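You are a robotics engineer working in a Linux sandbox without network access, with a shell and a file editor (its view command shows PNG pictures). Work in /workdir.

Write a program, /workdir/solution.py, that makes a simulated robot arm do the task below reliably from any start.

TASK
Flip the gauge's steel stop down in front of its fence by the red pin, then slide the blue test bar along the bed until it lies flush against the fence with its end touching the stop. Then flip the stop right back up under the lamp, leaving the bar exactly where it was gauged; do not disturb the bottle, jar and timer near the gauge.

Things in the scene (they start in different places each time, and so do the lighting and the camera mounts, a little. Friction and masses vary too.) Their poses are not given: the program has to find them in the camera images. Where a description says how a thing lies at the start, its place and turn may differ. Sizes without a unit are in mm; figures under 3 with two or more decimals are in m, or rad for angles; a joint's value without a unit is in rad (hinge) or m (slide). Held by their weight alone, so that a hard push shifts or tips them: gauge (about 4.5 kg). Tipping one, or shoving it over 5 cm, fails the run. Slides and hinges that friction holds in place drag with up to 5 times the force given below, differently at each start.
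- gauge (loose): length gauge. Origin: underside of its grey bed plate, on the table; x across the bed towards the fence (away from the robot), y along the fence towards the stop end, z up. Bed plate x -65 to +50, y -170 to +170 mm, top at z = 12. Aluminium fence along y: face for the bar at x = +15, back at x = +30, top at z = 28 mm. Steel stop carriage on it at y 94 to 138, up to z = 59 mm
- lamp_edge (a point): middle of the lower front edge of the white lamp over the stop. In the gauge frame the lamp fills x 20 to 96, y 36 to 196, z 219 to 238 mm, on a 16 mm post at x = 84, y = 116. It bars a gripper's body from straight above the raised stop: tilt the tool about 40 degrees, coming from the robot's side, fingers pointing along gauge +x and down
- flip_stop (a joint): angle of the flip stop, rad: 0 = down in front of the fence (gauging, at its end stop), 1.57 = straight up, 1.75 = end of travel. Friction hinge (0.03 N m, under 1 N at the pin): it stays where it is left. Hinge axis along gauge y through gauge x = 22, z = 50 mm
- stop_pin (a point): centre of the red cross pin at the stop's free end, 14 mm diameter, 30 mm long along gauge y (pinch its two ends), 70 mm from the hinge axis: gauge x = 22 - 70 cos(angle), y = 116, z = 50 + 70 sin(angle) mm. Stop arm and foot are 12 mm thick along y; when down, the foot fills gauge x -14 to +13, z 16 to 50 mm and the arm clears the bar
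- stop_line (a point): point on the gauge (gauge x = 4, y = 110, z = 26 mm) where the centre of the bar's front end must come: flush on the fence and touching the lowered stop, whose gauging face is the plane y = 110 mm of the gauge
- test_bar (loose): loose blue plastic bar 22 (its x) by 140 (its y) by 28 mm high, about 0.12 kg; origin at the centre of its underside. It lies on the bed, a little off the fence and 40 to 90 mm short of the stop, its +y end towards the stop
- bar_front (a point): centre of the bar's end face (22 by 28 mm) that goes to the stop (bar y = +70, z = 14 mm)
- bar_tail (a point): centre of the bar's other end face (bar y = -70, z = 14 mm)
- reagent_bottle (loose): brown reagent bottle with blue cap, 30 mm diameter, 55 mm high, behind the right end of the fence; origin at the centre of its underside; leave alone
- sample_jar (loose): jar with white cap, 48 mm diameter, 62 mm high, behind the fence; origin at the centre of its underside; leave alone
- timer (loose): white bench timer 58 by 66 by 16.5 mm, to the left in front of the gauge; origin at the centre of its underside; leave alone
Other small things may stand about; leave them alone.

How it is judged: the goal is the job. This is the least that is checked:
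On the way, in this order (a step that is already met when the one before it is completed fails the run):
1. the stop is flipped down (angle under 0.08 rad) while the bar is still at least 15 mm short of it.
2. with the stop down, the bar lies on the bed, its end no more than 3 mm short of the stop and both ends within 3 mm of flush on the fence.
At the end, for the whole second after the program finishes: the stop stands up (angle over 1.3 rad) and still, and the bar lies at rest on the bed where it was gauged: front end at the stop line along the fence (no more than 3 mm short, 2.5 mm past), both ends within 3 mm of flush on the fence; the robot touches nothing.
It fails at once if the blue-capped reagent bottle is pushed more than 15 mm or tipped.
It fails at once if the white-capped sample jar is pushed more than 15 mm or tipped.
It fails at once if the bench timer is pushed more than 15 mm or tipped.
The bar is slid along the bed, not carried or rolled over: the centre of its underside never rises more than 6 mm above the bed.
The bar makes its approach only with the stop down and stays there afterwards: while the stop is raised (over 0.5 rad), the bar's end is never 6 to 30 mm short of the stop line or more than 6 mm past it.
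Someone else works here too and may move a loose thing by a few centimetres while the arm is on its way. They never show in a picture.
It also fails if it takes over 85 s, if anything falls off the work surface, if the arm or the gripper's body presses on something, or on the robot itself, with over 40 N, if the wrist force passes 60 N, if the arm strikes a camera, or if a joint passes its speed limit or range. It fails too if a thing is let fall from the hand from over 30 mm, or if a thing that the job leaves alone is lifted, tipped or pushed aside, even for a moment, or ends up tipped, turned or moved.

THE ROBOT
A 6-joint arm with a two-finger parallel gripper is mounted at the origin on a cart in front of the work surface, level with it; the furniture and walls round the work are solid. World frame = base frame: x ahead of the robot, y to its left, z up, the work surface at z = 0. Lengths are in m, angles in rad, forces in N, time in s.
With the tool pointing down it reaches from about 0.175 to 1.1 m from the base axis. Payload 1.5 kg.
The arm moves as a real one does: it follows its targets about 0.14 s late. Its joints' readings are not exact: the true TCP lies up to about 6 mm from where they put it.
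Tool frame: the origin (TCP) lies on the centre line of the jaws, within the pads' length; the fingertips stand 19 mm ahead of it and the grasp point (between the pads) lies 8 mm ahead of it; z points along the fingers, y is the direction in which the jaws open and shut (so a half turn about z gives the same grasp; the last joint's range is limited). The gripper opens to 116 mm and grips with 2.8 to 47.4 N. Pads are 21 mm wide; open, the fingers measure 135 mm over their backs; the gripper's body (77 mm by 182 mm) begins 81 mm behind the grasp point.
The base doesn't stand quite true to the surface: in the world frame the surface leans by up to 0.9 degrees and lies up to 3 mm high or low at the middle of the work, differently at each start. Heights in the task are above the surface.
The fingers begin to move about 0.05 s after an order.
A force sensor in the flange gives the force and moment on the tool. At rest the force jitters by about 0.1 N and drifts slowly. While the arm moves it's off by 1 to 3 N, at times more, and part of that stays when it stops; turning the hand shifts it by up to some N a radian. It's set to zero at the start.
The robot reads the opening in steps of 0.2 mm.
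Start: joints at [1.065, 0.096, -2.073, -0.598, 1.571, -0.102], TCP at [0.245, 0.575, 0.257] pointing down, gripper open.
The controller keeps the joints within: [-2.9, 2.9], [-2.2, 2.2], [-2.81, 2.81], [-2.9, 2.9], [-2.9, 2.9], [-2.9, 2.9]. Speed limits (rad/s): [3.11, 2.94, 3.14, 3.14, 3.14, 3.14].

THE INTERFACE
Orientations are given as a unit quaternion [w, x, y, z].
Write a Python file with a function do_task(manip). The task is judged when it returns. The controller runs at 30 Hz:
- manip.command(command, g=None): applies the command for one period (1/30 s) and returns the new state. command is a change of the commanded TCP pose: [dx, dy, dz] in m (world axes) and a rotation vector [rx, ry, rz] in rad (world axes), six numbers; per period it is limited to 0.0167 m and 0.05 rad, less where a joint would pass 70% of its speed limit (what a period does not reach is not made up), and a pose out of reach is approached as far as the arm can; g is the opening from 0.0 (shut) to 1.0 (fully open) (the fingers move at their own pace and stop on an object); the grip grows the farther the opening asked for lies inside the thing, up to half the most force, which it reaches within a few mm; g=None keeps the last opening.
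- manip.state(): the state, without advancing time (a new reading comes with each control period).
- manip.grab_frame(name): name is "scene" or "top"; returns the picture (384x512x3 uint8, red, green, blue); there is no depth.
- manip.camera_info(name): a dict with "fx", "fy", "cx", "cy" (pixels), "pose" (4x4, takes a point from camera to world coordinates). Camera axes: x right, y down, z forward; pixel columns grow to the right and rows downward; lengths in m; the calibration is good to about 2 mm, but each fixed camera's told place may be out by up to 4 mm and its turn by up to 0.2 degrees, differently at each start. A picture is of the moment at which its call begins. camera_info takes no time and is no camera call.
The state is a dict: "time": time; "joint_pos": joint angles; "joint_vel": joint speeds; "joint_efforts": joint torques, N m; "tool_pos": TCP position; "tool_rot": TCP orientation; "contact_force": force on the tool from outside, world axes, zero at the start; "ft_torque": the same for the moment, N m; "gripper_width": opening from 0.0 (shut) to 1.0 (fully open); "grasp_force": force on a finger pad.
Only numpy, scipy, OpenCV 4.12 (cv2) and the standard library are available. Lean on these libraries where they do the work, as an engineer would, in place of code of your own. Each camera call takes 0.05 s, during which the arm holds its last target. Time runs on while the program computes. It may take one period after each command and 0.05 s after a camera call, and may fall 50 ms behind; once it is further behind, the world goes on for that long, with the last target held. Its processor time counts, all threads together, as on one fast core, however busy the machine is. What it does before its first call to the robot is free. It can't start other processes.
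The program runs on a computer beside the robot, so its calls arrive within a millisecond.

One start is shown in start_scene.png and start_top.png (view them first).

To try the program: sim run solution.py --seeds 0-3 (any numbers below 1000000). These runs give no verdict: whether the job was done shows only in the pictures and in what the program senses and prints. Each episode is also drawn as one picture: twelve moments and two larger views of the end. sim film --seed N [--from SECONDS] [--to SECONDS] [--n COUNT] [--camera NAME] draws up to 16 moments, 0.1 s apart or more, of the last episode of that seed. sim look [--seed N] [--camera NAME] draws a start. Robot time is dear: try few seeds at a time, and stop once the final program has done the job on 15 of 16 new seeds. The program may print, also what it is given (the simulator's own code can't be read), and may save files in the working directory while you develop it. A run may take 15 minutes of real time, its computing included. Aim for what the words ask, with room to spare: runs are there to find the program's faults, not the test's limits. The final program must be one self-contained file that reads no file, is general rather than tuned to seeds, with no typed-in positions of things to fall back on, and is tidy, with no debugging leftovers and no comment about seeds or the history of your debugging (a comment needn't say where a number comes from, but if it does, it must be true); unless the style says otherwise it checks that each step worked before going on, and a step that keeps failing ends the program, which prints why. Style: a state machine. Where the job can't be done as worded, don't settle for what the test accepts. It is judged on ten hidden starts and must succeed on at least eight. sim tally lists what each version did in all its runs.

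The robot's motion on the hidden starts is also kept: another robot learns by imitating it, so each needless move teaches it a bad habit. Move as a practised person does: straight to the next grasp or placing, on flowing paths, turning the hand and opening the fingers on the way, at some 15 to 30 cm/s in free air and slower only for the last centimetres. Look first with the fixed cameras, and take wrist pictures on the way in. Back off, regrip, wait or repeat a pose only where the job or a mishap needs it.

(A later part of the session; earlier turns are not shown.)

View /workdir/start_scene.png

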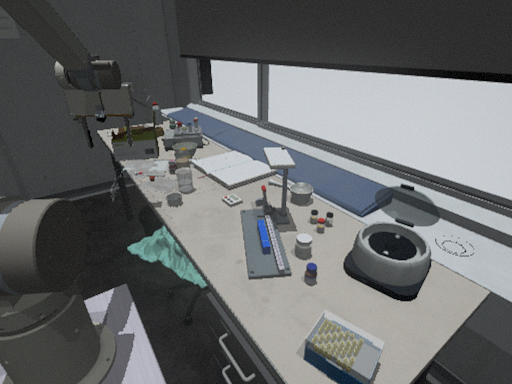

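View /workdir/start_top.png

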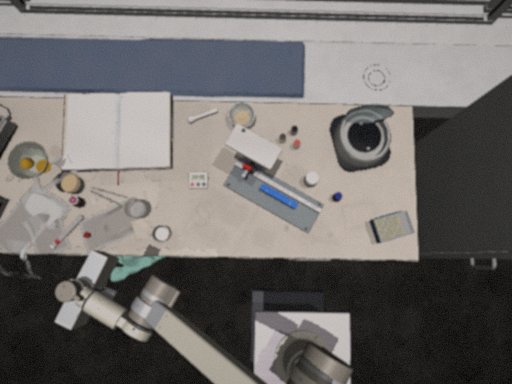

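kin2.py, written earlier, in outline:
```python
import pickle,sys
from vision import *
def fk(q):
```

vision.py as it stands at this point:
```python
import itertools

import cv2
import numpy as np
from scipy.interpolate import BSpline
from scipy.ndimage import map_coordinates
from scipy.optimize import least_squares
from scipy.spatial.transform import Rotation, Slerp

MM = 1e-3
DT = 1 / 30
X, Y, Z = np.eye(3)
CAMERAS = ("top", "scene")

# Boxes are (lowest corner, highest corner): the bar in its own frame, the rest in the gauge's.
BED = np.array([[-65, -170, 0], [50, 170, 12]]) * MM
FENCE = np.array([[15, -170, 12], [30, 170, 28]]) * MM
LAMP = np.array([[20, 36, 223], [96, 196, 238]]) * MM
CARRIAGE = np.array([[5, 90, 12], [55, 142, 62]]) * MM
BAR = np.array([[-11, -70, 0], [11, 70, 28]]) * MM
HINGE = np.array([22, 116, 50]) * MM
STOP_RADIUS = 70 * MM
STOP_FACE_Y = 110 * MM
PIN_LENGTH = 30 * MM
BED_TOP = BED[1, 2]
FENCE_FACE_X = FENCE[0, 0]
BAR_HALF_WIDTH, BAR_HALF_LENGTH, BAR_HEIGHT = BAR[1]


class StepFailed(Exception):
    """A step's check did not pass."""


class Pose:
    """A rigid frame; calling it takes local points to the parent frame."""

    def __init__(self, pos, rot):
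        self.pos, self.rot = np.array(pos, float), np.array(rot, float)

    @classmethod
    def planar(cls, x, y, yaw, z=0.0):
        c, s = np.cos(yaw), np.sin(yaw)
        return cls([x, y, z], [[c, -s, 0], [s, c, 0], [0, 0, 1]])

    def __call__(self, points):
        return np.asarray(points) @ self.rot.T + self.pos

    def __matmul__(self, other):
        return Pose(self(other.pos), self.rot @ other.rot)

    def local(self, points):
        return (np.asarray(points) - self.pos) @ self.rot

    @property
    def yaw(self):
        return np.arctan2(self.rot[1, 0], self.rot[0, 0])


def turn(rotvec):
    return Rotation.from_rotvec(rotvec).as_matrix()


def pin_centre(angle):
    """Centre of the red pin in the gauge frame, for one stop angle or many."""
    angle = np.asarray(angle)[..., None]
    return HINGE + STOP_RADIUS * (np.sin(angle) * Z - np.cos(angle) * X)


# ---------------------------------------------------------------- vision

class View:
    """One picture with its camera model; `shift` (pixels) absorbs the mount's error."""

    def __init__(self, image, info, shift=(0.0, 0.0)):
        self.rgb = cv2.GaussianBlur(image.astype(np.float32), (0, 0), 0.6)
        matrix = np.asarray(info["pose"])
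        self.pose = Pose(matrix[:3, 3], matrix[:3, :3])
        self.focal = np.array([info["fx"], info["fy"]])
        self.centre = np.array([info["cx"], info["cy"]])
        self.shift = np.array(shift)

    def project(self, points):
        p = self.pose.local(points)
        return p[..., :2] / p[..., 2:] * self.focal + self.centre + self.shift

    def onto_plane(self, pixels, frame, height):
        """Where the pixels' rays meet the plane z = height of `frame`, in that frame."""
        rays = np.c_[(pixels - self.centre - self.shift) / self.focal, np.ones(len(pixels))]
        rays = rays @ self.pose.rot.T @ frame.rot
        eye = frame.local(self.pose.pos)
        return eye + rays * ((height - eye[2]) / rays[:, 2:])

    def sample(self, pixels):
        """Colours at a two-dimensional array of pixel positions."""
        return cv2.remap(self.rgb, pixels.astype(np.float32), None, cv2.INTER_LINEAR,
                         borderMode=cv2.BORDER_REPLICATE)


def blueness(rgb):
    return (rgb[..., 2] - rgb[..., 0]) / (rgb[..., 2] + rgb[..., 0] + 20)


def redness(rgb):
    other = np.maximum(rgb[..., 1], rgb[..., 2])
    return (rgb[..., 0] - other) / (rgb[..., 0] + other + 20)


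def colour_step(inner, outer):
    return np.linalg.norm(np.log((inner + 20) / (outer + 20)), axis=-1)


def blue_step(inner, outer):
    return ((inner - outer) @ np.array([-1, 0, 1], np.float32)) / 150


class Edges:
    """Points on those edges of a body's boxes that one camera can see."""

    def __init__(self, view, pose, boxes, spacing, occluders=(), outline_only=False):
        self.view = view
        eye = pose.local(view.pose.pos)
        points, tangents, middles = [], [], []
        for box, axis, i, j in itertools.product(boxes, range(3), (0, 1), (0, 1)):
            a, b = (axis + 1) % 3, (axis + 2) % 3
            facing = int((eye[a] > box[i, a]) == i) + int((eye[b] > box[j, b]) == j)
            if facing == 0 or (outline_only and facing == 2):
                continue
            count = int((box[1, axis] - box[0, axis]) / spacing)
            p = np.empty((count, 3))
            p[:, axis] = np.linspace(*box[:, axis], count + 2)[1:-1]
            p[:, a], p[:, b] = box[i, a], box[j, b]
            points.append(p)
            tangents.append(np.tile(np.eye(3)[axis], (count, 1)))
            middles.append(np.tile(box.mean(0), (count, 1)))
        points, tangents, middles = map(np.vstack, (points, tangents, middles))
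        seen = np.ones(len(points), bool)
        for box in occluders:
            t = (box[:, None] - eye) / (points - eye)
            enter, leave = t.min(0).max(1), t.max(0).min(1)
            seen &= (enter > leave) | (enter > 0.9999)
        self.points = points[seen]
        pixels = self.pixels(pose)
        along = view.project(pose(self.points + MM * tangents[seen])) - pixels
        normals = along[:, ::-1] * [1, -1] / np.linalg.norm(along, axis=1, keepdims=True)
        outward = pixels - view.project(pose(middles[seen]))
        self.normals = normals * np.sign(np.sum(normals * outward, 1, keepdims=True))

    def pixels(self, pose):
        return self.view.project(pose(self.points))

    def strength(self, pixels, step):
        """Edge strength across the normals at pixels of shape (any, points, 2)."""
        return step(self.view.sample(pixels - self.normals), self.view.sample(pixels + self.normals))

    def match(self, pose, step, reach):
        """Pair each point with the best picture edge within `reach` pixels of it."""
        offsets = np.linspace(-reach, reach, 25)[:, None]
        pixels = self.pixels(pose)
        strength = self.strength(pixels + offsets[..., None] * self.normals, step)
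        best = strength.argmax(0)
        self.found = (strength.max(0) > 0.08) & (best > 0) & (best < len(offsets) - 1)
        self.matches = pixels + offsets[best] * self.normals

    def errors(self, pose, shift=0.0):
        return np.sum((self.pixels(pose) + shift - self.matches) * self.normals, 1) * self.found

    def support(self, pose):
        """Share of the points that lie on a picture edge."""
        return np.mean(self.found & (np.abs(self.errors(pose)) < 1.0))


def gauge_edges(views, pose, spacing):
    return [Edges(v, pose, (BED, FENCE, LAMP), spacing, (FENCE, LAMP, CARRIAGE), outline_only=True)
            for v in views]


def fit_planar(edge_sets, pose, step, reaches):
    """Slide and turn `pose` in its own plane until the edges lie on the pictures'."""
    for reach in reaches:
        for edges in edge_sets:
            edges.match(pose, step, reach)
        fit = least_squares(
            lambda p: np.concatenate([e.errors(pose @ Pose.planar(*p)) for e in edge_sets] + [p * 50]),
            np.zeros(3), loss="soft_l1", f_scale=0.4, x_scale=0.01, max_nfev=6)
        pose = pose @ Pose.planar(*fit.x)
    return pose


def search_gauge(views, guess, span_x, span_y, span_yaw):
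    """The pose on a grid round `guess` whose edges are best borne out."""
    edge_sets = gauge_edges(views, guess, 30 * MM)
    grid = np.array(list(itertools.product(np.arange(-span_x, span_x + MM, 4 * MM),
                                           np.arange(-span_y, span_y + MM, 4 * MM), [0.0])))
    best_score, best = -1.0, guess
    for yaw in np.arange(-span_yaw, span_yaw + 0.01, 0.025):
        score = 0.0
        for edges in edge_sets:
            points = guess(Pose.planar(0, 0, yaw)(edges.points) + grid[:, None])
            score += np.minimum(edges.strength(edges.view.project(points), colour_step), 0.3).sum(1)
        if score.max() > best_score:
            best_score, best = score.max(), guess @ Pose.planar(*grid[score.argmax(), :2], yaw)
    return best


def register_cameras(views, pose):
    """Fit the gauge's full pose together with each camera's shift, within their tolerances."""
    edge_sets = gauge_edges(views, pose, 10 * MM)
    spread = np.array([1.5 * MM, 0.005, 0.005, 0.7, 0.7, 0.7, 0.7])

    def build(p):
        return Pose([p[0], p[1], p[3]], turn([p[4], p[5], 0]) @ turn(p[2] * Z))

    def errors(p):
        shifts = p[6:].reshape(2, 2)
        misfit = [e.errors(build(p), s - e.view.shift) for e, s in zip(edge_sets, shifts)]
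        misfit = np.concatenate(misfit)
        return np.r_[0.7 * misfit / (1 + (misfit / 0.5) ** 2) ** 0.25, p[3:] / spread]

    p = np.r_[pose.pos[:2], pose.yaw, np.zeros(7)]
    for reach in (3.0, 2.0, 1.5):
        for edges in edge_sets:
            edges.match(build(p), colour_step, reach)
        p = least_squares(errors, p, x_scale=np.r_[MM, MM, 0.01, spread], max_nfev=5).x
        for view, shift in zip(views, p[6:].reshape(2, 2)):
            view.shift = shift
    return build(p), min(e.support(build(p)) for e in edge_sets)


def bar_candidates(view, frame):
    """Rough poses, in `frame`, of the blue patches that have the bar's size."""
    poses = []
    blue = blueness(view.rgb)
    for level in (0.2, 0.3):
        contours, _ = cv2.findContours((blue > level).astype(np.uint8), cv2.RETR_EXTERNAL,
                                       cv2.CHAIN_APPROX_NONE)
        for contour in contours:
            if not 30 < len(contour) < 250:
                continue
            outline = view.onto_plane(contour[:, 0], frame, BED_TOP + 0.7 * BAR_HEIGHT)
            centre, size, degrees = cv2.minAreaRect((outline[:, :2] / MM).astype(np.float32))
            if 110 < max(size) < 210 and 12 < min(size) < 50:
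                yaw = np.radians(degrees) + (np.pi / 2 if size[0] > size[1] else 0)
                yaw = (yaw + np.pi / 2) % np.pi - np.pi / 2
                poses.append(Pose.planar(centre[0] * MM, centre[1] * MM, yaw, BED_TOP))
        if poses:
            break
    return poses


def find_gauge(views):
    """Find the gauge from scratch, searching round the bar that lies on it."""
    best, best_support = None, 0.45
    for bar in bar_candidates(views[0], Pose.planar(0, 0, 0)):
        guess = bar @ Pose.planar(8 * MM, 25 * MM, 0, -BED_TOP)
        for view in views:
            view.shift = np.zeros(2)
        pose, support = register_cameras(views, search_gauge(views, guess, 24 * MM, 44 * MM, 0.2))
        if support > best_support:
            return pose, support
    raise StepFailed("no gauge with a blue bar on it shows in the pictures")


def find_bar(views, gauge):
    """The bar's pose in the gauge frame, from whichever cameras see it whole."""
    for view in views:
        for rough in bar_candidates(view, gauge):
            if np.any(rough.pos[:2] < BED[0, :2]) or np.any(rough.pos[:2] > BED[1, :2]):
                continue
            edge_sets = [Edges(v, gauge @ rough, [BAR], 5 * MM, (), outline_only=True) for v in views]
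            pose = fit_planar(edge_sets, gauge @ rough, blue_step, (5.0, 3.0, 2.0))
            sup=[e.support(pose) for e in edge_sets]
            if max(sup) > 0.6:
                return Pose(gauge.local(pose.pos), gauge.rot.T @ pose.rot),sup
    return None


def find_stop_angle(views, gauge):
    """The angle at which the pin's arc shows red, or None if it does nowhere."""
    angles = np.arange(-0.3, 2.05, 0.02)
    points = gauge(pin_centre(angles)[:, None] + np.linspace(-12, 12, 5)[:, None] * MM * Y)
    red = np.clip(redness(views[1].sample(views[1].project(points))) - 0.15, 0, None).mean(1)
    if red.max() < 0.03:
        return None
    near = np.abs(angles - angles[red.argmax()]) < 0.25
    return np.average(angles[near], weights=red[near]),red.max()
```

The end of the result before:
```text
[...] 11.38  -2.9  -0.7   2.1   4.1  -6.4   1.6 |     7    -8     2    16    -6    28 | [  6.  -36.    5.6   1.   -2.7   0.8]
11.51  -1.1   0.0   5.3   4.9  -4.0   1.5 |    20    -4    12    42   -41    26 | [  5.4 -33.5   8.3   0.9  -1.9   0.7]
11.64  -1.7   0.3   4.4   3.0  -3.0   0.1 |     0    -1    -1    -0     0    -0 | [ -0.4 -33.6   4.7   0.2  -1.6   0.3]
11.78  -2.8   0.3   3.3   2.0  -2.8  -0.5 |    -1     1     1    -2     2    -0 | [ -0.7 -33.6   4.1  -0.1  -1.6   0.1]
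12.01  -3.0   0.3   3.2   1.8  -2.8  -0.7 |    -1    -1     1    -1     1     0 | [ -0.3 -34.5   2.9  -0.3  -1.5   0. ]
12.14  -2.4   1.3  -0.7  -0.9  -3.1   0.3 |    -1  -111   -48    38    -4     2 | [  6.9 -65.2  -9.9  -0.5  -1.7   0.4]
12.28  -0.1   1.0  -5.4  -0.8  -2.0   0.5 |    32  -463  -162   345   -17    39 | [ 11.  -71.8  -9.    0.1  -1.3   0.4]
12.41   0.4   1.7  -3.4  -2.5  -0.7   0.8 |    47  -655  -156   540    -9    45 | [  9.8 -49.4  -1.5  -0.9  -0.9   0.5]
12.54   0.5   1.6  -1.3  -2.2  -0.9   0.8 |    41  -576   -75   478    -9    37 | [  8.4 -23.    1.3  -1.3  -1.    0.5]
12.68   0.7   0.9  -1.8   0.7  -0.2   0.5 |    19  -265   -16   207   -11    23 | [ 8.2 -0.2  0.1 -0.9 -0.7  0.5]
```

```bash
cd /workdir; cat > solution.py <<'E'
"""Gauge the blue bar: flip the stop down, seat the bar, flip the stop back up.

The gauge and the bar are found by fitting their box edges to both fixed cameras.
Touch supplies the last millimetres: the jaws centre themselves on the pin, and the
two fingertips, one beside the bar and one behind it, feel for bed, fence and stop.
The state machine is the class Job at the end of the file.
"""
import itertools
from collections import Counter, deque

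import cv2
import numpy as np
from scipy.interpolate import BSpline, CubicHermiteSpline
from scipy.optimize import least_squares
from scipy.spatial.transform import Rotation

MM = 1e-3
DT = 1 / 30
X, Y, Z = np.eye(3)
CAMERAS = ("top", "scene")

# Boxes are (lowest corner, highest corner): the bar in its own frame, the rest in the gauge's.
BED = np.array([[-65, -170, 0], [50, 170, 12]]) * MM
FENCE = np.array([[15, -170, 12], [30, 170, 28]]) * MM
LAMP_HOUSING = np.array([[20, 36, 223], [96, 196, 238]]) * MM
CARRIAGE_ENVELOPE = np.array([[5, 90, 12], [55, 142, 62]]) * MM
BAR = np.array([[-11, -70, 0], [11, 70, 28]]) * MM
BED_TOP = BED[1, 2]
BAR_HALF_WIDTH, BAR_HALF_LENGTH, BAR_HEIGHT = BAR[1]
STOP_FACE_Y = 110 * MM
BAR_SEAT = np.array([FENCE[0, 0] - BAR_HALF_WIDTH, STOP_FACE_Y - BAR_HALF_LENGTH, BED_TOP])
HINGE = np.array([22, 116, 50]) * MM
STOP_RADIUS = 70 * MM
PIN_LENGTH = 30 * MM

# The arm: each joint's axis, the link after it, and the angle by which friction holds it back.
JOINT_AXES = np.array([Z, Y, -Y, Y, Z, -Y])
LINKS = np.array([[0, 64, 287], [0, 0, 472.8], [0, 0, 493.7],
                  [0, 0, 168.6], [0, 0, 0], [0, -222.4, 0]]) * MM
FRICTION_LAG = np.array([1.9, 2.2, 3.0, 1.7, 1.4, 1.6]) * 1e-3
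FULL_OPENING = 116 * MM
GRASP_POINT = 8 * MM
FINGERTIP = 19 * MM
PAD_WIDTH = 21 * MM

PIN_TILT = np.radians(41)       # keeps the gripper's body clear of the lamp
PIN_OPENING = 60 * MM
PIN_GRIP = 8.0                  # N; light, so that the pin can turn between the pads
STOP_UP = 1.62
PUSH_TILT = np.radians(18)      # clears the lamp, yet meets the bar below the fence's top
PUSH_SWIVEL = np.radians(11)    # puts one finger behind the bar when the other is beside it
PUSH_OPENING = 70 * MM
COMPLIANCE = 0.5 * MM           # m/s of yielding per N
SEAT_TOLERANCE = 2.3 * MM
MOVED = 5 * MM
MAX_FAILURES = 3
LAST_RETRY_TIME = 60.0


class StepFailed(Exception):
    """A step's check did not pass."""


# ---------------------------------------------------------------- geometry

class Pose:
    """A rigid frame; calling it takes local points to the parent frame."""

    def __init__(self, pos, rot):
        self.pos, self.rot = np.array(pos, float), np.array(rot, float)

    @classmethod
    def planar(cls, x, y, yaw, z=0.0):
        c, s = np.cos(yaw), np.sin(yaw)
        return cls([x, y, z], [[c, -s, 0], [s, c, 0], [0, 0, 1]])

    def __call__(self, points):
        return np.asarray(points) @ self.rot.T + self.pos

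    def __matmul__(self, other):
        return Pose(self(other.pos), self.rot @ other.rot)

    def local(self, points):
        return (np.asarray(points) - self.pos) @ self.rot

    @property
    def yaw(self):
        return np.arctan2(self.rot[1, 0], self.rot[0, 0])


def turn(rotvec):
    return Rotation.from_rotvec(rotvec).as_matrix()


def turn_between(start, end):
    return Rotation.from_matrix(end @ start.T).as_rotvec()


def displacement(before, after, box):
    return np.linalg.norm(after(box) - before(box), axis=1).max()


def pin_centre(angle):
    """Centre of the red pin in the gauge frame, for one stop angle or many."""
    angle = np.asarray(angle)[..., None]
    return HINGE + STOP_RADIUS * (np.sin(angle) * Z - np.cos(angle) * X)


def hand_rot(tilt, swivel=0.0):
    """Fingers down and tilted towards +x, jaws along y, the whole then swivelled about z."""
    return turn(swivel * Z) @ turn(-tilt * Y) @ np.diag([1.0, -1.0, -1.0])


def pushing_pose(bar, clearance):
    """Tool pose with one fingertip beside the bar's middle and the other behind its tail.

    `clearance` is the fingertips' distance from the bar's side, its tail and the bed.
    """
    rot = hand_rot(PUSH_TILT, PUSH_SWIVEL)
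    side = rot @ [PAD_WIDTH / 2, -PUSH_OPENING / 2, FINGERTIP]
    tail = rot @ [PAD_WIDTH / 2, PUSH_OPENING / 2, FINGERTIP]
    heel = rot @ [-PAD_WIDTH / 2, 0, FINGERTIP]
    touching = -np.array([BAR_HALF_WIDTH + side[0], BAR_HALF_LENGTH + tail[1], heel[2]])
    return bar @ Pose(touching + np.multiply(clearance, [-1, -1, 1]), rot)


def seat_gaps(bar):
    """Gaps from the bar's front to the stop, and from its front and tail to the fence."""
    front, tail = bar([BAR_HALF_LENGTH * Y, -BAR_HALF_LENGTH * Y])
    return np.array([STOP_FACE_Y - front[1], BAR_SEAT[0] - front[0], BAR_SEAT[0] - tail[0]])


# ---------------------------------------------------------------- vision

class View:
    """One picture with its camera model; `shift` (pixels) absorbs the mount's error."""

    def __init__(self, image, info, shift=(0.0, 0.0)):
        self.rgb = cv2.GaussianBlur(image.astype(np.float32), (0, 0), 0.6)
        matrix = np.asarray(info["pose"])
        self.pose = Pose(matrix[:3, 3], matrix[:3, :3])
        self.focal = np.array([info["fx"], info["fy"]])
        self.centre = np.array([info["cx"], info["cy"]])
        self.shift = np.array(shift)

    def project(self, points):
        p = self.pose.local(points)
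        return p[..., :2] / p[..., 2:] * self.focal + self.centre + self.shift

    def onto_plane(self, pixels, frame, height):
        """Where the pixels' rays meet the plane z = height of `frame`, in that frame."""
        rays = np.c_[(pixels - self.centre - self.shift) / self.focal, np.ones(len(pixels))]
        rays = rays @ self.pose.rot.T @ frame.rot
        eye = frame.local(self.pose.pos)
        return eye + rays * ((height - eye[2]) / rays[:, 2:])

    def sample(self, pixels):
        """Colours at a two-dimensional array of pixel positions."""
        return cv2.remap(self.rgb, pixels.astype(np.float32), None, cv2.INTER_LINEAR,
                         borderMode=cv2.BORDER_REPLICATE)


def blueness(rgb):
    return (rgb[..., 2] - rgb[..., 0]) / (rgb[..., 2] + rgb[..., 0] + 20)


def redness(rgb):
    other = np.maximum(rgb[..., 1], rgb[..., 2])
    return (rgb[..., 0] - other) / (rgb[..., 0] + other + 20)


def colour_step(inner, outer):
    return np.linalg.norm(np.log((inner + 20) / (outer + 20)), axis=-1)


def blue_step(inner, outer):
    step = inner - outer
    return (step[..., 2] - step[..., 0]) / 150


class Outline:
    """Points on the outlines of a body's boxes, as far as one camera can see them."""

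    def __init__(self, view, pose, boxes, spacing, step, occluders=()):
        self.view, self.step = view, step
        eye = pose.local(view.pose.pos)
        points, tangents, middles = [], [], []
        for box, axis, i, j in itertools.product(boxes, range(3), (0, 1), (0, 1)):
            a, b = (axis + 1) % 3, (axis + 2) % 3
            # An outline edge has exactly one of its two faces turned to the camera.
            if ((eye[a] > box[i, a]) == i) == ((eye[b] > box[j, b]) == j):
                continue
            count = int((box[1, axis] - box[0, axis]) / spacing)
            p = np.empty((count, 3))
            p[:, axis] = np.linspace(*box[:, axis], count + 2)[1:-1]
            p[:, a], p[:, b] = box[i, a], box[j, b]
            points.append(p)
            tangents.append(np.tile(np.eye(3)[axis], (count, 1)))
            middles.append(np.tile(box.mean(0), (count, 1)))
        points, tangents, middles = map(np.vstack, (points, tangents, middles))
        seen = np.ones(len(points), bool)
        for box in occluders:
            t = (box[:, None] - eye) / (points - eye)
            enter, leave = t.min(0).max(1), t.max(0).min(1)
            seen &= (enter > leave) | (enter > 0.9999)
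        self.points = points[seen]
        self.lengthwise = tangents[seen, 1] > 0
        pixels = self.pixels(pose)
        along = view.project(pose(self.points + MM * tangents[seen])) - pixels
        normals = along[:, ::-1] * [1, -1] / np.linalg.norm(along, axis=1, keepdims=True)
        outward = pixels - view.project(pose(middles[seen]))
        self.normals = normals * np.sign(np.sum(normals * outward, 1, keepdims=True))
        self.matches, self.found = pixels, np.zeros(len(pixels), bool)

    def pixels(self, pose):
        return self.view.project(pose(self.points))

    def strength(self, pixels):
        """Edge strength across the normals at pixels of shape (any, points, 2)."""
        sample = self.view.sample
        return self.step(sample(pixels - self.normals), sample(pixels + self.normals))

    def match(self, pose, reach):
        """Pair each point with the best picture edge within `reach` pixels of it."""
        offsets = np.linspace(-reach, reach, 25)[:, None]
        pixels = self.pixels(pose)
        strength = self.strength(pixels + offsets[..., None] * self.normals)
        best = strength.argmax(0)
        self.found = (strength.max(0) > 0.08) & (best > 0) & (best < len(offsets) - 1)
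        self.matches = pixels + offsets[best] * self.normals

    def errors(self, pose, shift=0.0):
        return np.sum((self.pixels(pose) + shift - self.matches) * self.normals, 1) * self.found


def support(outlines, pose):
    """Share of points lying on picture edges: of the long sides or the ends, whichever is less."""
    hits = np.concatenate([o.found & (np.abs(o.errors(pose)) < 1.0) for o in outlines])
    lengthwise = np.concatenate([o.lengthwise for o in outlines])
    return min(hits[lengthwise].mean(), hits[~lengthwise].mean())


def fit_planar(outlines, pose, reaches):
    """Slide and turn `pose` in its own plane onto the pictures' edges: (pose, support)."""
    def errors(p):
        moved = pose @ Pose.planar(*p)
        return np.concatenate([o.errors(moved) for o in outlines] + [p * [50, 50, 5]])

    for reach in reaches:
        for outline in outlines:
            outline.match(pose, reach)
        fit = least_squares(errors, np.zeros(3), loss="soft_l1", f_scale=0.4,
                            x_scale=[3 * MM, 3 * MM, 0.03], max_nfev=8)
        pose = pose @ Pose.planar(*fit.x)
    return pose, support(outlines, pose)


def gauge_outlines(views, pose, spacing=10 * MM):
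    return [Outline(view, pose, (BED, FENCE, LAMP_HOUSING), spacing, colour_step,
                    (FENCE, LAMP_HOUSING, CARRIAGE_ENVELOPE)) for view in views]


def refit_gauge(views, pose):
    return fit_planar(gauge_outlines(views, pose), pose, (2.5, 1.5))


def refit_bar(views, pose):
    outlines = [Outline(view, pose, [BAR], 5 * MM, blue_step) for view in views]
    return fit_planar(outlines, pose, (5.0, 2.0))


def search_gauge(views, guess, span_x, span_y, span_yaw):
    """The pose on a grid round `guess` whose outline is best borne out."""
    outlines = gauge_outlines(views, guess, 25 * MM)
    grid = np.array(list(itertools.product(np.arange(-span_x, span_x + MM, 4 * MM),
                                           np.arange(-span_y, span_y + MM, 4 * MM), [0.0])))
    best_score, best = -1.0, guess
    for yaw in np.arange(-span_yaw, span_yaw + 0.01, 0.025):
        score = 0.0
        for outline in outlines:
            points = guess(Pose.planar(0, 0, yaw)(outline.points) + grid[:, None])
            score += np.minimum(outline.strength(outline.view.project(points)), 0.3).sum(1)
        if score.max() > best_score:
            best_score, best = score.max(), guess @ Pose.planar(*grid[score.argmax(), :2], yaw)
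    return best


def register_cameras(views, pose):
    """Fit the gauge's full pose together with each view's shift: (pose, support)."""
    outlines = gauge_outlines(views, pose)
    # Expected spread of the surface's height and lean, and of the four pixel shifts.
    spread = np.array([1.5 * MM, 0.005, 0.005, 0.7, 0.7, 0.7, 0.7])

    def build(p):
        return Pose([p[0], p[1], p[3]], turn([p[4], p[5], 0]) @ turn(p[2] * Z))

    def errors(p):
        trial = build(p)
        misfit = np.concatenate([o.errors(trial, shift - o.view.shift)
                                 for o, shift in zip(outlines, p[6:].reshape(2, 2))])
        return np.r_[0.7 * misfit / (1 + (misfit / 0.5) ** 2) ** 0.25, p[3:] / spread]

    p = np.r_[pose.pos[:2], pose.yaw, np.zeros(7)]
    for reach in (3.0, 2.0, 1.5):
        for outline in outlines:
            outline.match(build(p), reach)
        p = least_squares(errors, p, x_scale=np.r_[MM, MM, 0.01, spread], max_nfev=5).x
        for view, shift in zip(views, p[6:].reshape(2, 2)):
            view.shift = shift
    return build(p), support(outlines, build(p))


def bar_candidates(view, frame):
    """Rough poses, in `frame`, of the blue patches that have the bar's size."""
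    blue = blueness(view.rgb)
    for level in (0.2, 0.3, 0.13):
        contours, _ = cv2.findContours((blue > level).astype(np.uint8), cv2.RETR_EXTERNAL,
                                       cv2.CHAIN_APPROX_NONE)
        for contour in contours:
            if not 30 < len(contour) < 250:
                continue
            patch = view.onto_plane(contour[:, 0], frame, BED_TOP + 0.7 * BAR_HEIGHT)
            centre, size, degrees = cv2.minAreaRect((patch[:, :2] / MM).astype(np.float32))
            if 110 < max(size) < 210 and 10 < min(size) < 50:
                yaw = np.radians(degrees) + (np.pi / 2 if size[0] > size[1] else 0)
                yaw = (yaw + np.pi / 2) % np.pi - np.pi / 2
                yield Pose.planar(centre[0] * MM, centre[1] * MM, yaw, BED_TOP)


def find_gauge(views):
    """Find the gauge from scratch, searching round the bar that lies on it."""
    for span in ((24 * MM, 44 * MM, 0.15), (60 * MM, 80 * MM, 0.4)):
        for bar in bar_candidates(views[0], Pose.planar(0, 0, 0)):
            for view in views:
                view.shift = np.zeros(2)
            guess = bar @ Pose.planar(8 * MM, 25 * MM, 0, -BED_TOP)
            pose, share = register_cameras(views, search_gauge(views, guess, *span))
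            if share > 0.5:
                return pose
    raise StepFailed("no gauge with a blue bar on it shows in the pictures")


def track_gauge(views, last):
    """The gauge's pose now, searching widely only if it is not where it was."""
    fits = [refit_gauge(views, last)]
    if fits[0][1] < 0.5:
        fits.append(refit_gauge(views, search_gauge(views, last, 60 * MM, 60 * MM, 0.3)))
    pose, share = max(fits, key=lambda fit: fit[1])
    if share < 0.35:
        raise StepFailed("the gauge is lost from sight")
    return pose


def find_bar(views, gauge):
    """The bar's pose in the gauge frame."""
    for view in views:
        for rough in bar_candidates(view, gauge):
            if np.all((BED[0, :2] < rough.pos[:2]) & (rough.pos[:2] < BED[1, :2])):
                pose, share = refit_bar(views, gauge @ rough)
                if share > 0.4:
                    return Pose(gauge.local(pose.pos), gauge.rot.T @ pose.rot)
    raise StepFailed("the bar does not show on the gauge's bed")


def find_stop_angle(views, gauge):
    """The angle at which the pin's arc shows red, or None if the pin is hidden."""
    angles = np.arange(-0.4, 2.15, 0.02)
    points = gauge(pin_centre(angles)[:, None] + np.linspace(-12, 12, 5)[:, None] * MM * Y)
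    estimates, weights = [], []
    for view in views:
        pixels = view.project(points)
        red = np.clip(redness(view.sample(pixels)) - 0.13, 0, None).mean(1)
        if red.max() > 0.02:
            near = np.abs(angles - angles[red.argmax()]) < 0.3
            estimates.append(np.average(angles[near], weights=red[near]))
            # A view counts for less the more nearly it looks along the arc.
            weights.append(red.max() * np.mean(np.diff(pixels[near, 2], axis=0) ** 2) ** 2)
    return np.average(estimates, weights=weights) if estimates else None


# ---------------------------------------------------------------- motion

def jacobian(joints):
    rot, pos, axes, origins = np.eye(3), np.zeros(3), [], []
    for axis, link, step in zip(JOINT_AXES, LINKS, turn(JOINT_AXES * np.c_[joints])):
        axes.append(rot @ axis)
        origins.append(pos)
        rot = rot @ step
        pos = pos + rot @ link
    return np.vstack([np.cross(axes, pos - np.array(origins)).T, np.transpose(axes)])


def travel(length, duration, end_speed=0.0):
    """Distance covered after each period of a smooth move from rest."""
    count = max(int(np.ceil(duration / DT)), 1)
    profile = CubicHermiteSpline([0, count * DT], [0, length], [0, end_speed])
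    return profile(np.arange(1, count + 1) * DT)


class Arm:
    """Leads the tool along goal poses, making up for the joints' friction."""

    def __init__(self, manip):
        self.manip = manip
        self.state = manip.state()
        self.goal = self.sent = self.expected = self.pose
        self.recent_goals = deque([self.goal] * 3, maxlen=3)
        self.slip = np.zeros(6)
        self.trim = np.zeros(6)
        self.opening = FULL_OPENING
        self.recent_forces = deque([np.array(self.state["contact_force"])], maxlen=10)
        self.force_zero = np.zeros(3)

    @property
    def pose(self):
        rot = Rotation.from_quat(np.roll(self.state["tool_rot"], -1)).as_matrix()
        return Pose(self.state["tool_pos"], rot)

    @property
    def width(self):
        return self.state["gripper_width"] * FULL_OPENING

    @property
    def grip(self):
        return self.state["grasp_force"]

    @property
    def force(self):
        return self.recent_forces[-1] - self.force_zero

    def tare(self):
        self.force_zero = np.mean(list(self.recent_forces)[-3:], axis=0)

    def step(self, pos, rot=None, free=True):
        """Run one period towards a goal. Tracking errors are trimmed away only in free air."""
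        goal = Pose(pos, self.goal.rot if rot is None else rot)
        jac = jacobian(self.state["joint_pos"])
        twist = np.r_[goal.pos - self.goal.pos, turn_between(self.goal.rot, goal.rot)]
        joint_step = np.linalg.lstsq(jac, twist, rcond=1e-3)[0]
        self.slip = np.clip(self.slip + joint_step / 0.5e-3, -1, 1)
        if free:
            now = self.pose
            error = np.r_[self.expected.pos - now.pos, turn_between(now.rot, self.expected.rot)]
            self.trim += 2.5 * DT * np.clip(error, -0.004, 0.004)
        lead = self.trim + jac @ (FRICTION_LAG * self.slip)
        target = Pose(goal.pos + lead[:3], turn(lead[3:]) @ goal.rot)
        command = np.r_[target.pos - self.sent.pos, turn_between(self.sent.rot, target.rot)]
        self.state = self.manip.command(command, self.opening / FULL_OPENING)
        self.goal, self.sent = goal, target
        self.recent_forces.append(np.array(self.state["contact_force"]))
        # A frictionless arm would follow the goals with a dead time and a first-order lag.
        self.recent_goals.append(goal)
        due, last = self.recent_goals[0], self.expected
        self.expected = Pose(last.pos + 0.31 * (due.pos - last.pos),
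                             turn(0.31 * turn_between(last.rot, due.rot)) @ last.rot)

    def drift(self, velocity, free=False):
        self.step(self.goal.pos + velocity * DT, free=free)

    def hold(self, periods, free=True):
        for _ in range(periods):
            self.step(self.goal.pos, free=free)

    def glide(self, waypoints, rot=None, speed=0.21, end_speed=0.0, glance=None, guard=True):
        """Flow along the waypoints, rounding the corners, at a mean of at most `speed`.

        `glance` is called once near the end; if it returns false, the arm brakes and
        glide returns false too. With `guard`, an unexpected touch fails the step.
        """
        start = self.goal
        points = np.vstack([start.pos, *waypoints])
        degree = min(2, len(points) - 1)
        knots = np.r_[[0] * degree, np.linspace(0, 1, len(points) - degree + 1), [1] * degree]
        curve = BSpline(knots, points, degree)(np.linspace(0, 1, 200))
        arc = np.r_[0, np.cumsum(np.linalg.norm(np.diff(curve, axis=0), axis=1))]
        length = max(arc[-1], 1e-6)
        spin = np.zeros(3) if rot is None else turn_between(start.rot, rot)
        duration = max(length / speed, np.linalg.norm(spin) / 0.8, np.sqrt(6 * length))

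        def advance(distance):
            share = np.sin(np.pi / 2 * min(distance / (0.9 * length), 1)) ** 1.3
            self.step([np.interp(distance, arc, c) for c in curve.T],
                      turn(spin * share) @ start.rot)

        previous = 0.0
        for distance in travel(length, duration, end_speed):
            advance(distance)
            jolt = np.linalg.norm(self.recent_forces[-1] - np.median(self.recent_forces, axis=0))
            if guard and distance > 20 * MM and (jolt > 8 or self.grip > 3):
                self.step(self.pose.pos, self.pose.rot, free=False)
                raise StepFailed("the hand touched something on its way")
            if glance and length - distance < 65 * MM:
                if not glance():
                    for share in np.cumsum([0.8, 0.5, 0.2]):
                        advance(distance + share * (distance - previous))
                    return False
                glance = None
            previous = distance
        return True

    def feel(self, direction, reach, speed, threshold, sideways=lambda: 0.0):
        """Creep along `direction` until something resists; false if nothing does in `reach`."""
        for _ in range(int(reach / speed / DT)):
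            if -self.force @ direction > threshold:
                # Take back the travel that is ordered but not yet made.
                self.step(self.goal.pos - direction * speed * 0.03, free=False)
                return True
            self.drift(direction * speed + sideways())
        return False


# ---------------------------------------------------------------- the job

class Job:
    """The state machine: each state is a method that returns the next, or None when done."""

    def __init__(self, manip):
        self.manip = manip
        self.arm = Arm(manip)
        self.shifts = dict.fromkeys(CAMERAS, (0.0, 0.0))
        self.gauge = self.bar = self.stop_angle = None
        self.hand_offset = np.zeros(3)  # felt place less seen place, in gauge axes
        self.pin_felt = False
        self.stop_lowered = False
        self.bar_pressed = False
        self.way_out = []               # waypoints that lead the hand clear of where it is

    def run(self):
        state, failures = self.survey, Counter()
        while state:
            try:
                state = state()
            except StepFailed as failure:
                name = state.__name__
                failures[name] += 1
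                if failures[name] >= MAX_FAILURES or self.arm.state["time"] > LAST_RETRY_TIME:
                    print(f"Giving up in {name}: {failure}.")
                    self.back_away()
                    return
                print(f"Retrying after {name}: {failure}.")
                state = self.recover

    # Helpers.

    def view(self, name):
        return View(self.manip.grab_frame(name), self.manip.camera_info(name), self.shifts[name])

    def look(self):
        """Update the gauge and the bar from both cameras; return the stop's angle if it shows."""
        views = [self.view(name) for name in CAMERAS]
        if self.gauge is None:
            self.gauge = find_gauge(views)
            self.shifts = {name: view.shift for name, view in zip(CAMERAS, views)}
        self.gauge = track_gauge(views, self.gauge)
        self.bar = find_bar(views, self.gauge)
        return find_stop_angle(views, self.gauge)

    def gauge_in_place(self):
        pose, share = refit_gauge([self.view("top")], self.gauge)
        return share > 0.45 and displacement(self.gauge, pose, BED) < MOVED

    def bar_in_place(self):
        bar = self.gauge @ self.bar
        pose, share = refit_bar([self.view("top")], bar)
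        return share > 0.3 and displacement(bar, pose, BAR) < MOVED

    def bar_seated(self):
        return self.bar_pressed and np.abs(seat_gaps(self.bar)).max() < SEAT_TOLERANCE

    def for_hand(self, pose):
        """The goal that brings the tool to a pose given in the gauge frame."""
        return self.gauge @ Pose(pose.pos + self.hand_offset, pose.rot)

    def pin_grasp(self):
        rot = hand_rot(PIN_TILT)
        return self.for_hand(Pose(pin_centre(self.stop_angle) - GRASP_POINT * rot[:, 2], rot))

    def plan_way_out_from_pin(self):
        self.way_out = [self.arm.goal(-depth * MM * Z) for depth in (22, 55)]

    def take_way_out(self):
        waypoints, self.way_out = self.way_out, []
        return waypoints

    def back_away(self):
        self.arm.opening = max(self.arm.opening, PIN_OPENING)
        self.arm.hold(5, free=False)
        if self.way_out:
            self.arm.glide(self.take_way_out(), guard=False)

    def yield_to_hinge(self):
        """The velocity that relieves any load on the pin that does not turn the stop."""
        pin = self.gauge.local(self.arm.pose(GRASP_POINT * Z))
        tangent = self.gauge.rot @ np.cross(Y, pin - HINGE)
        load = self.arm.force - tangent * (self.arm.force @ tangent) / (tangent @ tangent)
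        return COMPLIANCE * load

    def swing_stop(self, end_angle, end_speed=0.0):
        """Carry the pinched pin along its arc, letting it turn between the pads."""
        sweep = end_angle - self.stop_angle
        length = max(abs(sweep) * STOP_RADIUS, MM)
        shares = np.r_[0, travel(length, length / 0.07, end_speed)] / length
        for stride in np.diff(self.gauge(pin_centre(self.stop_angle + sweep * shares)), axis=0):
            self.arm.drift(stride / DT + self.yield_to_hinge())
            self.plan_way_out_from_pin()
            if np.linalg.norm(self.arm.force) > 25:
                raise StepFailed("the stop does not swing freely")

    def release_pin(self):
        """Let go, and look while the fingers open."""
        self.plan_way_out_from_pin()
        self.arm.opening = PIN_OPENING
        self.arm.hold(2, free=False)

    # States.

    def survey(self):
        """Look at the scene and choose the step that it calls for."""
        self.stop_angle = self.look()
        if self.stop_angle is None:
            raise StepFailed("the red pin does not show")
        self.stop_lowered = self.stop_lowered and self.stop_angle < 0.2
        self.bar_pressed = self.bar_seated()
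        if self.stop_lowered:
            self.stop_angle = 0.0
        return self.reach_bar if self.stop_lowered and not self.bar_pressed else self.reach_pin

    def recover(self):
        self.back_away()
        return self.survey

    def reach_pin(self):
        """Come in along the fingers' axis until the open jaws straddle the pin."""
        grasp, planned_for = self.pin_grasp(), self.gauge
        self.arm.opening = PIN_OPENING
        path = self.take_way_out() + [grasp(-depth * MM * Z) for depth in (60, 22, 0)]
        self.way_out = [grasp(-60 * MM * Z)]
        if not self.arm.glide(path, grasp.rot, glance=self.gauge_in_place):
            print("The gauge has moved; aiming afresh.")
            self.look()
            grasp, planned_for = self.pin_grasp(), self.gauge
            self.way_out = [grasp(-60 * MM * Z)]
            self.arm.glide([grasp(-depth * MM * Z) for depth in (55, 22, 0)], grasp.rot)
        self.plan_way_out_from_pin()
        self.look()
        if displacement(planned_for, self.gauge, BED) > MOVED:
            raise StepFailed("the gauge moved as the hand arrived")
        if self.bar_pressed and not self.bar_seated():
            raise StepFailed("the bar does not lie against fence and stop")
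        if not self.bar_pressed and self.stop_angle > 0.5 and seat_gaps(self.bar)[0] < 3 * MM:
            raise StepFailed("the bar lies in the way of the stop")
        return self.pinch_pin

    def pinch_pin(self):
        """Close gently, centring the hand on the pin as soon as one pad meets it."""
        arm, along_pin = self.arm, self.gauge.rot[:, 1]
        arm.opening = PIN_LENGTH + (7 if self.pin_felt else 16) * MM
        arm.hold(4)
        arm.tare()
        while arm.grip < 0.4 and arm.opening > PIN_LENGTH - 3 * MM:
            arm.opening -= 0.6 * MM
            arm.hold(1)
        if arm.grip < 0.4:
            raise StepFailed("the jaws closed beside the pin")
        slack = max(arm.width - PIN_LENGTH, 0.0)
        start = arm.goal.pos
        centre = arm.pose.pos + np.sign(arm.force @ along_pin) * slack / 2 * along_pin
        shift = (centre - start) @ along_pin * along_pin
        arm.opening = arm.width + 0.5 * MM
        for share in travel(1.0, 0.1 + slack / 0.04):
            arm.step(start + share * shift)
            arm.opening = PIN_LENGTH + 2 * abs((centre - arm.pose.pos) @ along_pin)
        for _ in range(45):
            arm.opening -= np.clip((PIN_GRIP - arm.grip) * 0.012 * MM, -0.1 * MM, 0.1 * MM)
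            arm.opening -= 0.3 * max(arm.opening - PIN_LENGTH, 0.0)
            arm.drift(self.yield_to_hinge())
            if arm.grip > 0.7 * PIN_GRIP and abs(arm.width - PIN_LENGTH) < 0.8 * MM:
                break
        else:
            raise StepFailed("the jaws do not hold the pin by its ends")
        self.hand_offset[1] += (arm.pose.pos - self.pin_grasp().pos) @ along_pin
        self.pin_felt = True
        return self.raise_stop if self.bar_pressed else self.lower_stop

    def lower_stop(self):
        """Swing the stop down until it is felt to land."""
        down = -self.gauge.rot[:, 2]
        self.swing_stop(0.04, end_speed=0.015)
        drag = np.clip(-self.arm.force @ down, 0.0, 4.0)
        if not self.arm.feel(down, 18 * MM, 0.015, drag + 3.0, self.yield_to_hinge):
            raise StepFailed("the stop did not land on its end stop")
        self.release_pin()
        angle = self.look()
        if angle is not None and angle > 0.25:
            raise StepFailed("the stop still shows raised")
        self.stop_lowered, self.stop_angle = True, 0.0
        return self.reach_bar

    def reach_bar(self):
        """Set the fingertips down beside and behind the bar, and feel for the bed's height."""
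        arm, up = self.arm, self.gauge.rot[:, 2]
        clearance = np.array([13, 10, 8]) * MM
        goal = self.for_hand(pushing_pose(self.bar, clearance))
        arm.opening = PUSH_OPENING
        path = self.take_way_out() + [goal.pos + height * MM * up for height in (55, 20, 0)]
        self.way_out = [goal.pos + 55 * MM * up]
        if not arm.glide(path, goal.rot, end_speed=0.018, glance=self.bar_in_place):
            print("The bar has moved; aiming afresh.")
            self.look()
            goal = self.for_hand(pushing_pose(self.bar, clearance))
            self.way_out = [goal.pos + 55 * MM * up]
            arm.glide([goal.pos + height * MM * up for height in (50, 20, 0)], goal.rot,
                      end_speed=0.018)
        arm.tare()
        if not arm.feel(-up, 22 * MM, 0.018, 3.0):
            raise StepFailed("the fingertips found no bed")
        height_error = (arm.pose.pos - goal.pos) @ up + clearance[2]
        self.hand_offset[2] += height_error
        return self.slide_bar

    def slide_bar(self):
        """Slide the bar to near the corner, then feel it home: fence first, then stop."""
        arm = self.arm
        across, along, up = self.gauge.rot.T
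        seat = Pose(BAR_SEAT, np.eye(3))
        near = self.for_hand(pushing_pose(seat, np.array([8, 6, 3]) * MM))
        behind = self.for_hand(pushing_pose(self.bar, np.array([8, 6, 3.5]) * MM))
        try:
            arm.glide([behind.pos, near.pos], near.rot, speed=0.07)
            arm.tare()
            if not arm.feel(across, 22 * MM, 0.011, 2.5):
                raise StepFailed("the bar did not meet the fence")
            if not arm.feel(along, 16 * MM, 0.009, 5.0,
                            lambda: COMPLIANCE * (arm.force @ across + 2.5) * across):
                raise StepFailed("the bar did not meet the stop")
        finally:
            self.way_out = [arm.goal.pos + self.gauge.rot @ offset * MM
                            for offset in ([-7, -7, 1], [-28, -8, 35])]
        self.bar_pressed = True
        return self.reach_pin

    def raise_stop(self):
        self.stop_lowered = False
        self.swing_stop(STOP_UP)
        for _ in range(3):
            self.arm.drift(self.yield_to_hinge())
        self.release_pin()
        self.arm.hold(2, free=False)
        self.arm.glide(self.take_way_out())
        return self.inspect

    def inspect(self):
        angle = self.look()
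        if angle is None or angle < 1.4:
            raise StepFailed("the stop does not stand up")
        if not self.bar_seated():
            raise StepFailed("the bar has left its gauged place")
        stop, front, tail = seat_gaps(self.bar) / MM
        print(f"Done: stop at {angle:.2f} rad; bar {stop:.1f} mm short of the stop line, "
              f"{front:.1f} and {tail:.1f} mm off the fence.")
        return None


def do_task(manip):
    Job(manip).run()
E
cat > trace.py <<'E'

def _wrap(n):
    f=getattr(Job,n)
    def w(s,*a):
        t0=s.manip.state()['time'];i0=len(s.manip.log);r='EXC'
        try:
            r=f(s,*a);return r
        finally:
            if n=='look': print('   look %.1f'%t0,(s.gauge.pos*1e3).round(1).tolist(),round(np.degrees(s.gauge.yaw),2),'gaps',s.bar and (seat_gaps(s.bar)*1e3).round(1),'ang',r if r is None or r=='EXC' else round(r,2))
            else:
                F=[np.linalg.norm(x[2]['contact_force']-s.arm.force_zero) for x in s.manip.log[i0:]] or [0]
                print('%s %.1f-%.1f'%(n,t0,s.manip.state()['time']),'' if 'reach' in n else 'F %.1f'%max(F),(s.hand_offset*1e3).round(1))
    w.__name__=n;setattr(Job,n,w)
for _n in 'look reach_pin pinch_pin lower_stop reach_bar slide_bar raise_stop recover'.split(): _wrap(_n)
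E
cat > reach.py <<'E'
from kin2 import fk,ik
from solution import *
for x,y,yaw in itertools.product((.48,.5,.57),(.09,.23),(-40,-15)):
    g=Pose.planar(x,y,np.radians(yaw));o=[]
    r=hand_rot(PIN_TILT)
    for p in [Pose(pin_centre(a)-d*r[:,2],r) for a,d in((1.6,.06),(0,.008),(0,.063))]+[pushing_pose(Pose.planar(-.01,-.05,0,.012),[.013,.01,0])]:
        p=g@p;q=np.array([.6,.4,-2.4,-1.5,1.1,.9])
        for _ in range(3):q=ik(q,p.pos,p.rot)
        o.append((round(q[2],2),round(q[4],2),round(fk(q)[3][3][2],2)))
    print(x,y,yaw,np.array(o).tolist())
E
python3 reach.py
```

```text
0.48 0.09 -40 [[-2.4, 0.93, 0.28], [-2.38, 0.91, 0.18], [-2.43, 0.89, 0.23], [-2.76, 1.41, 0.2]]
0.48 0.09 -15 [[-2.54, 1.13, 0.24], [-2.51, 1.09, 0.14], [-2.6, 1.06, 0.18], [-2.72, 1.6, 0.19]]
0.48 0.23 -40 [[-2.21, 0.87, 0.3], [-2.2, 0.86, 0.2], [-2.22, 0.86, 0.25], [-2.66, 1.32, 0.21]]
0.48 0.23 -15 [[-2.36, 1.0, 0.26], [-2.35, 0.97, 0.15], [-2.42, 0.95, 0.2], [-2.67, 1.48, 0.2]]
0.5 0.09 -40 [[-2.36, 0.93, 0.28], [-2.35, 0.91, 0.17], [-2.4, 0.89, 0.22], [-2.72, 1.41, 0.2]]
0.5 0.09 -15 [[-2.5, 1.14, 0.24], [-2.48, 1.11, 0.13], [-2.57, 1.07, 0.18], [-2.68, 1.59, 0.19]]
0.5 0.23 -40 [[-2.18, 0.88, 0.3], [-2.17, 0.87, 0.2], [-2.19, 0.86, 0.25], [-2.63, 1.32, 0.21]]
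0.5 0.23 -15 [[-2.33, 1.01, 0.26], [-2.32, 0.99, 0.15], [-2.39, 0.96, 0.2], [-2.63, 1.48, 0.19]]
0.57 0.09 -40 [[-2.21, 0.95, 0.27], [-2.21, 0.93, 0.17], [-2.26, 0.91, 0.22], [-2.58, 1.41, 0.2]]
0.57 0.09 -15 [[-2.36, 1.17, 0.24], [-2.35, 1.14, 0.13], [-2.45, 1.12, 0.17], [-2.54, 1.59, 0.19]]
0.57 0.23 -40 [[-2.05, 0.89, 0.29], [-2.04, 0.88, 0.19], [-2.07, 0.87, 0.24], [-2.5, 1.34, 0.21]]
0.57 0.23 -15 [[-2.2, 1.05, 0.25], [-2.2, 1.02, 0.15], [-2.28, 1.0, 0.19], [-2.49, 1.49, 0.19]]
```

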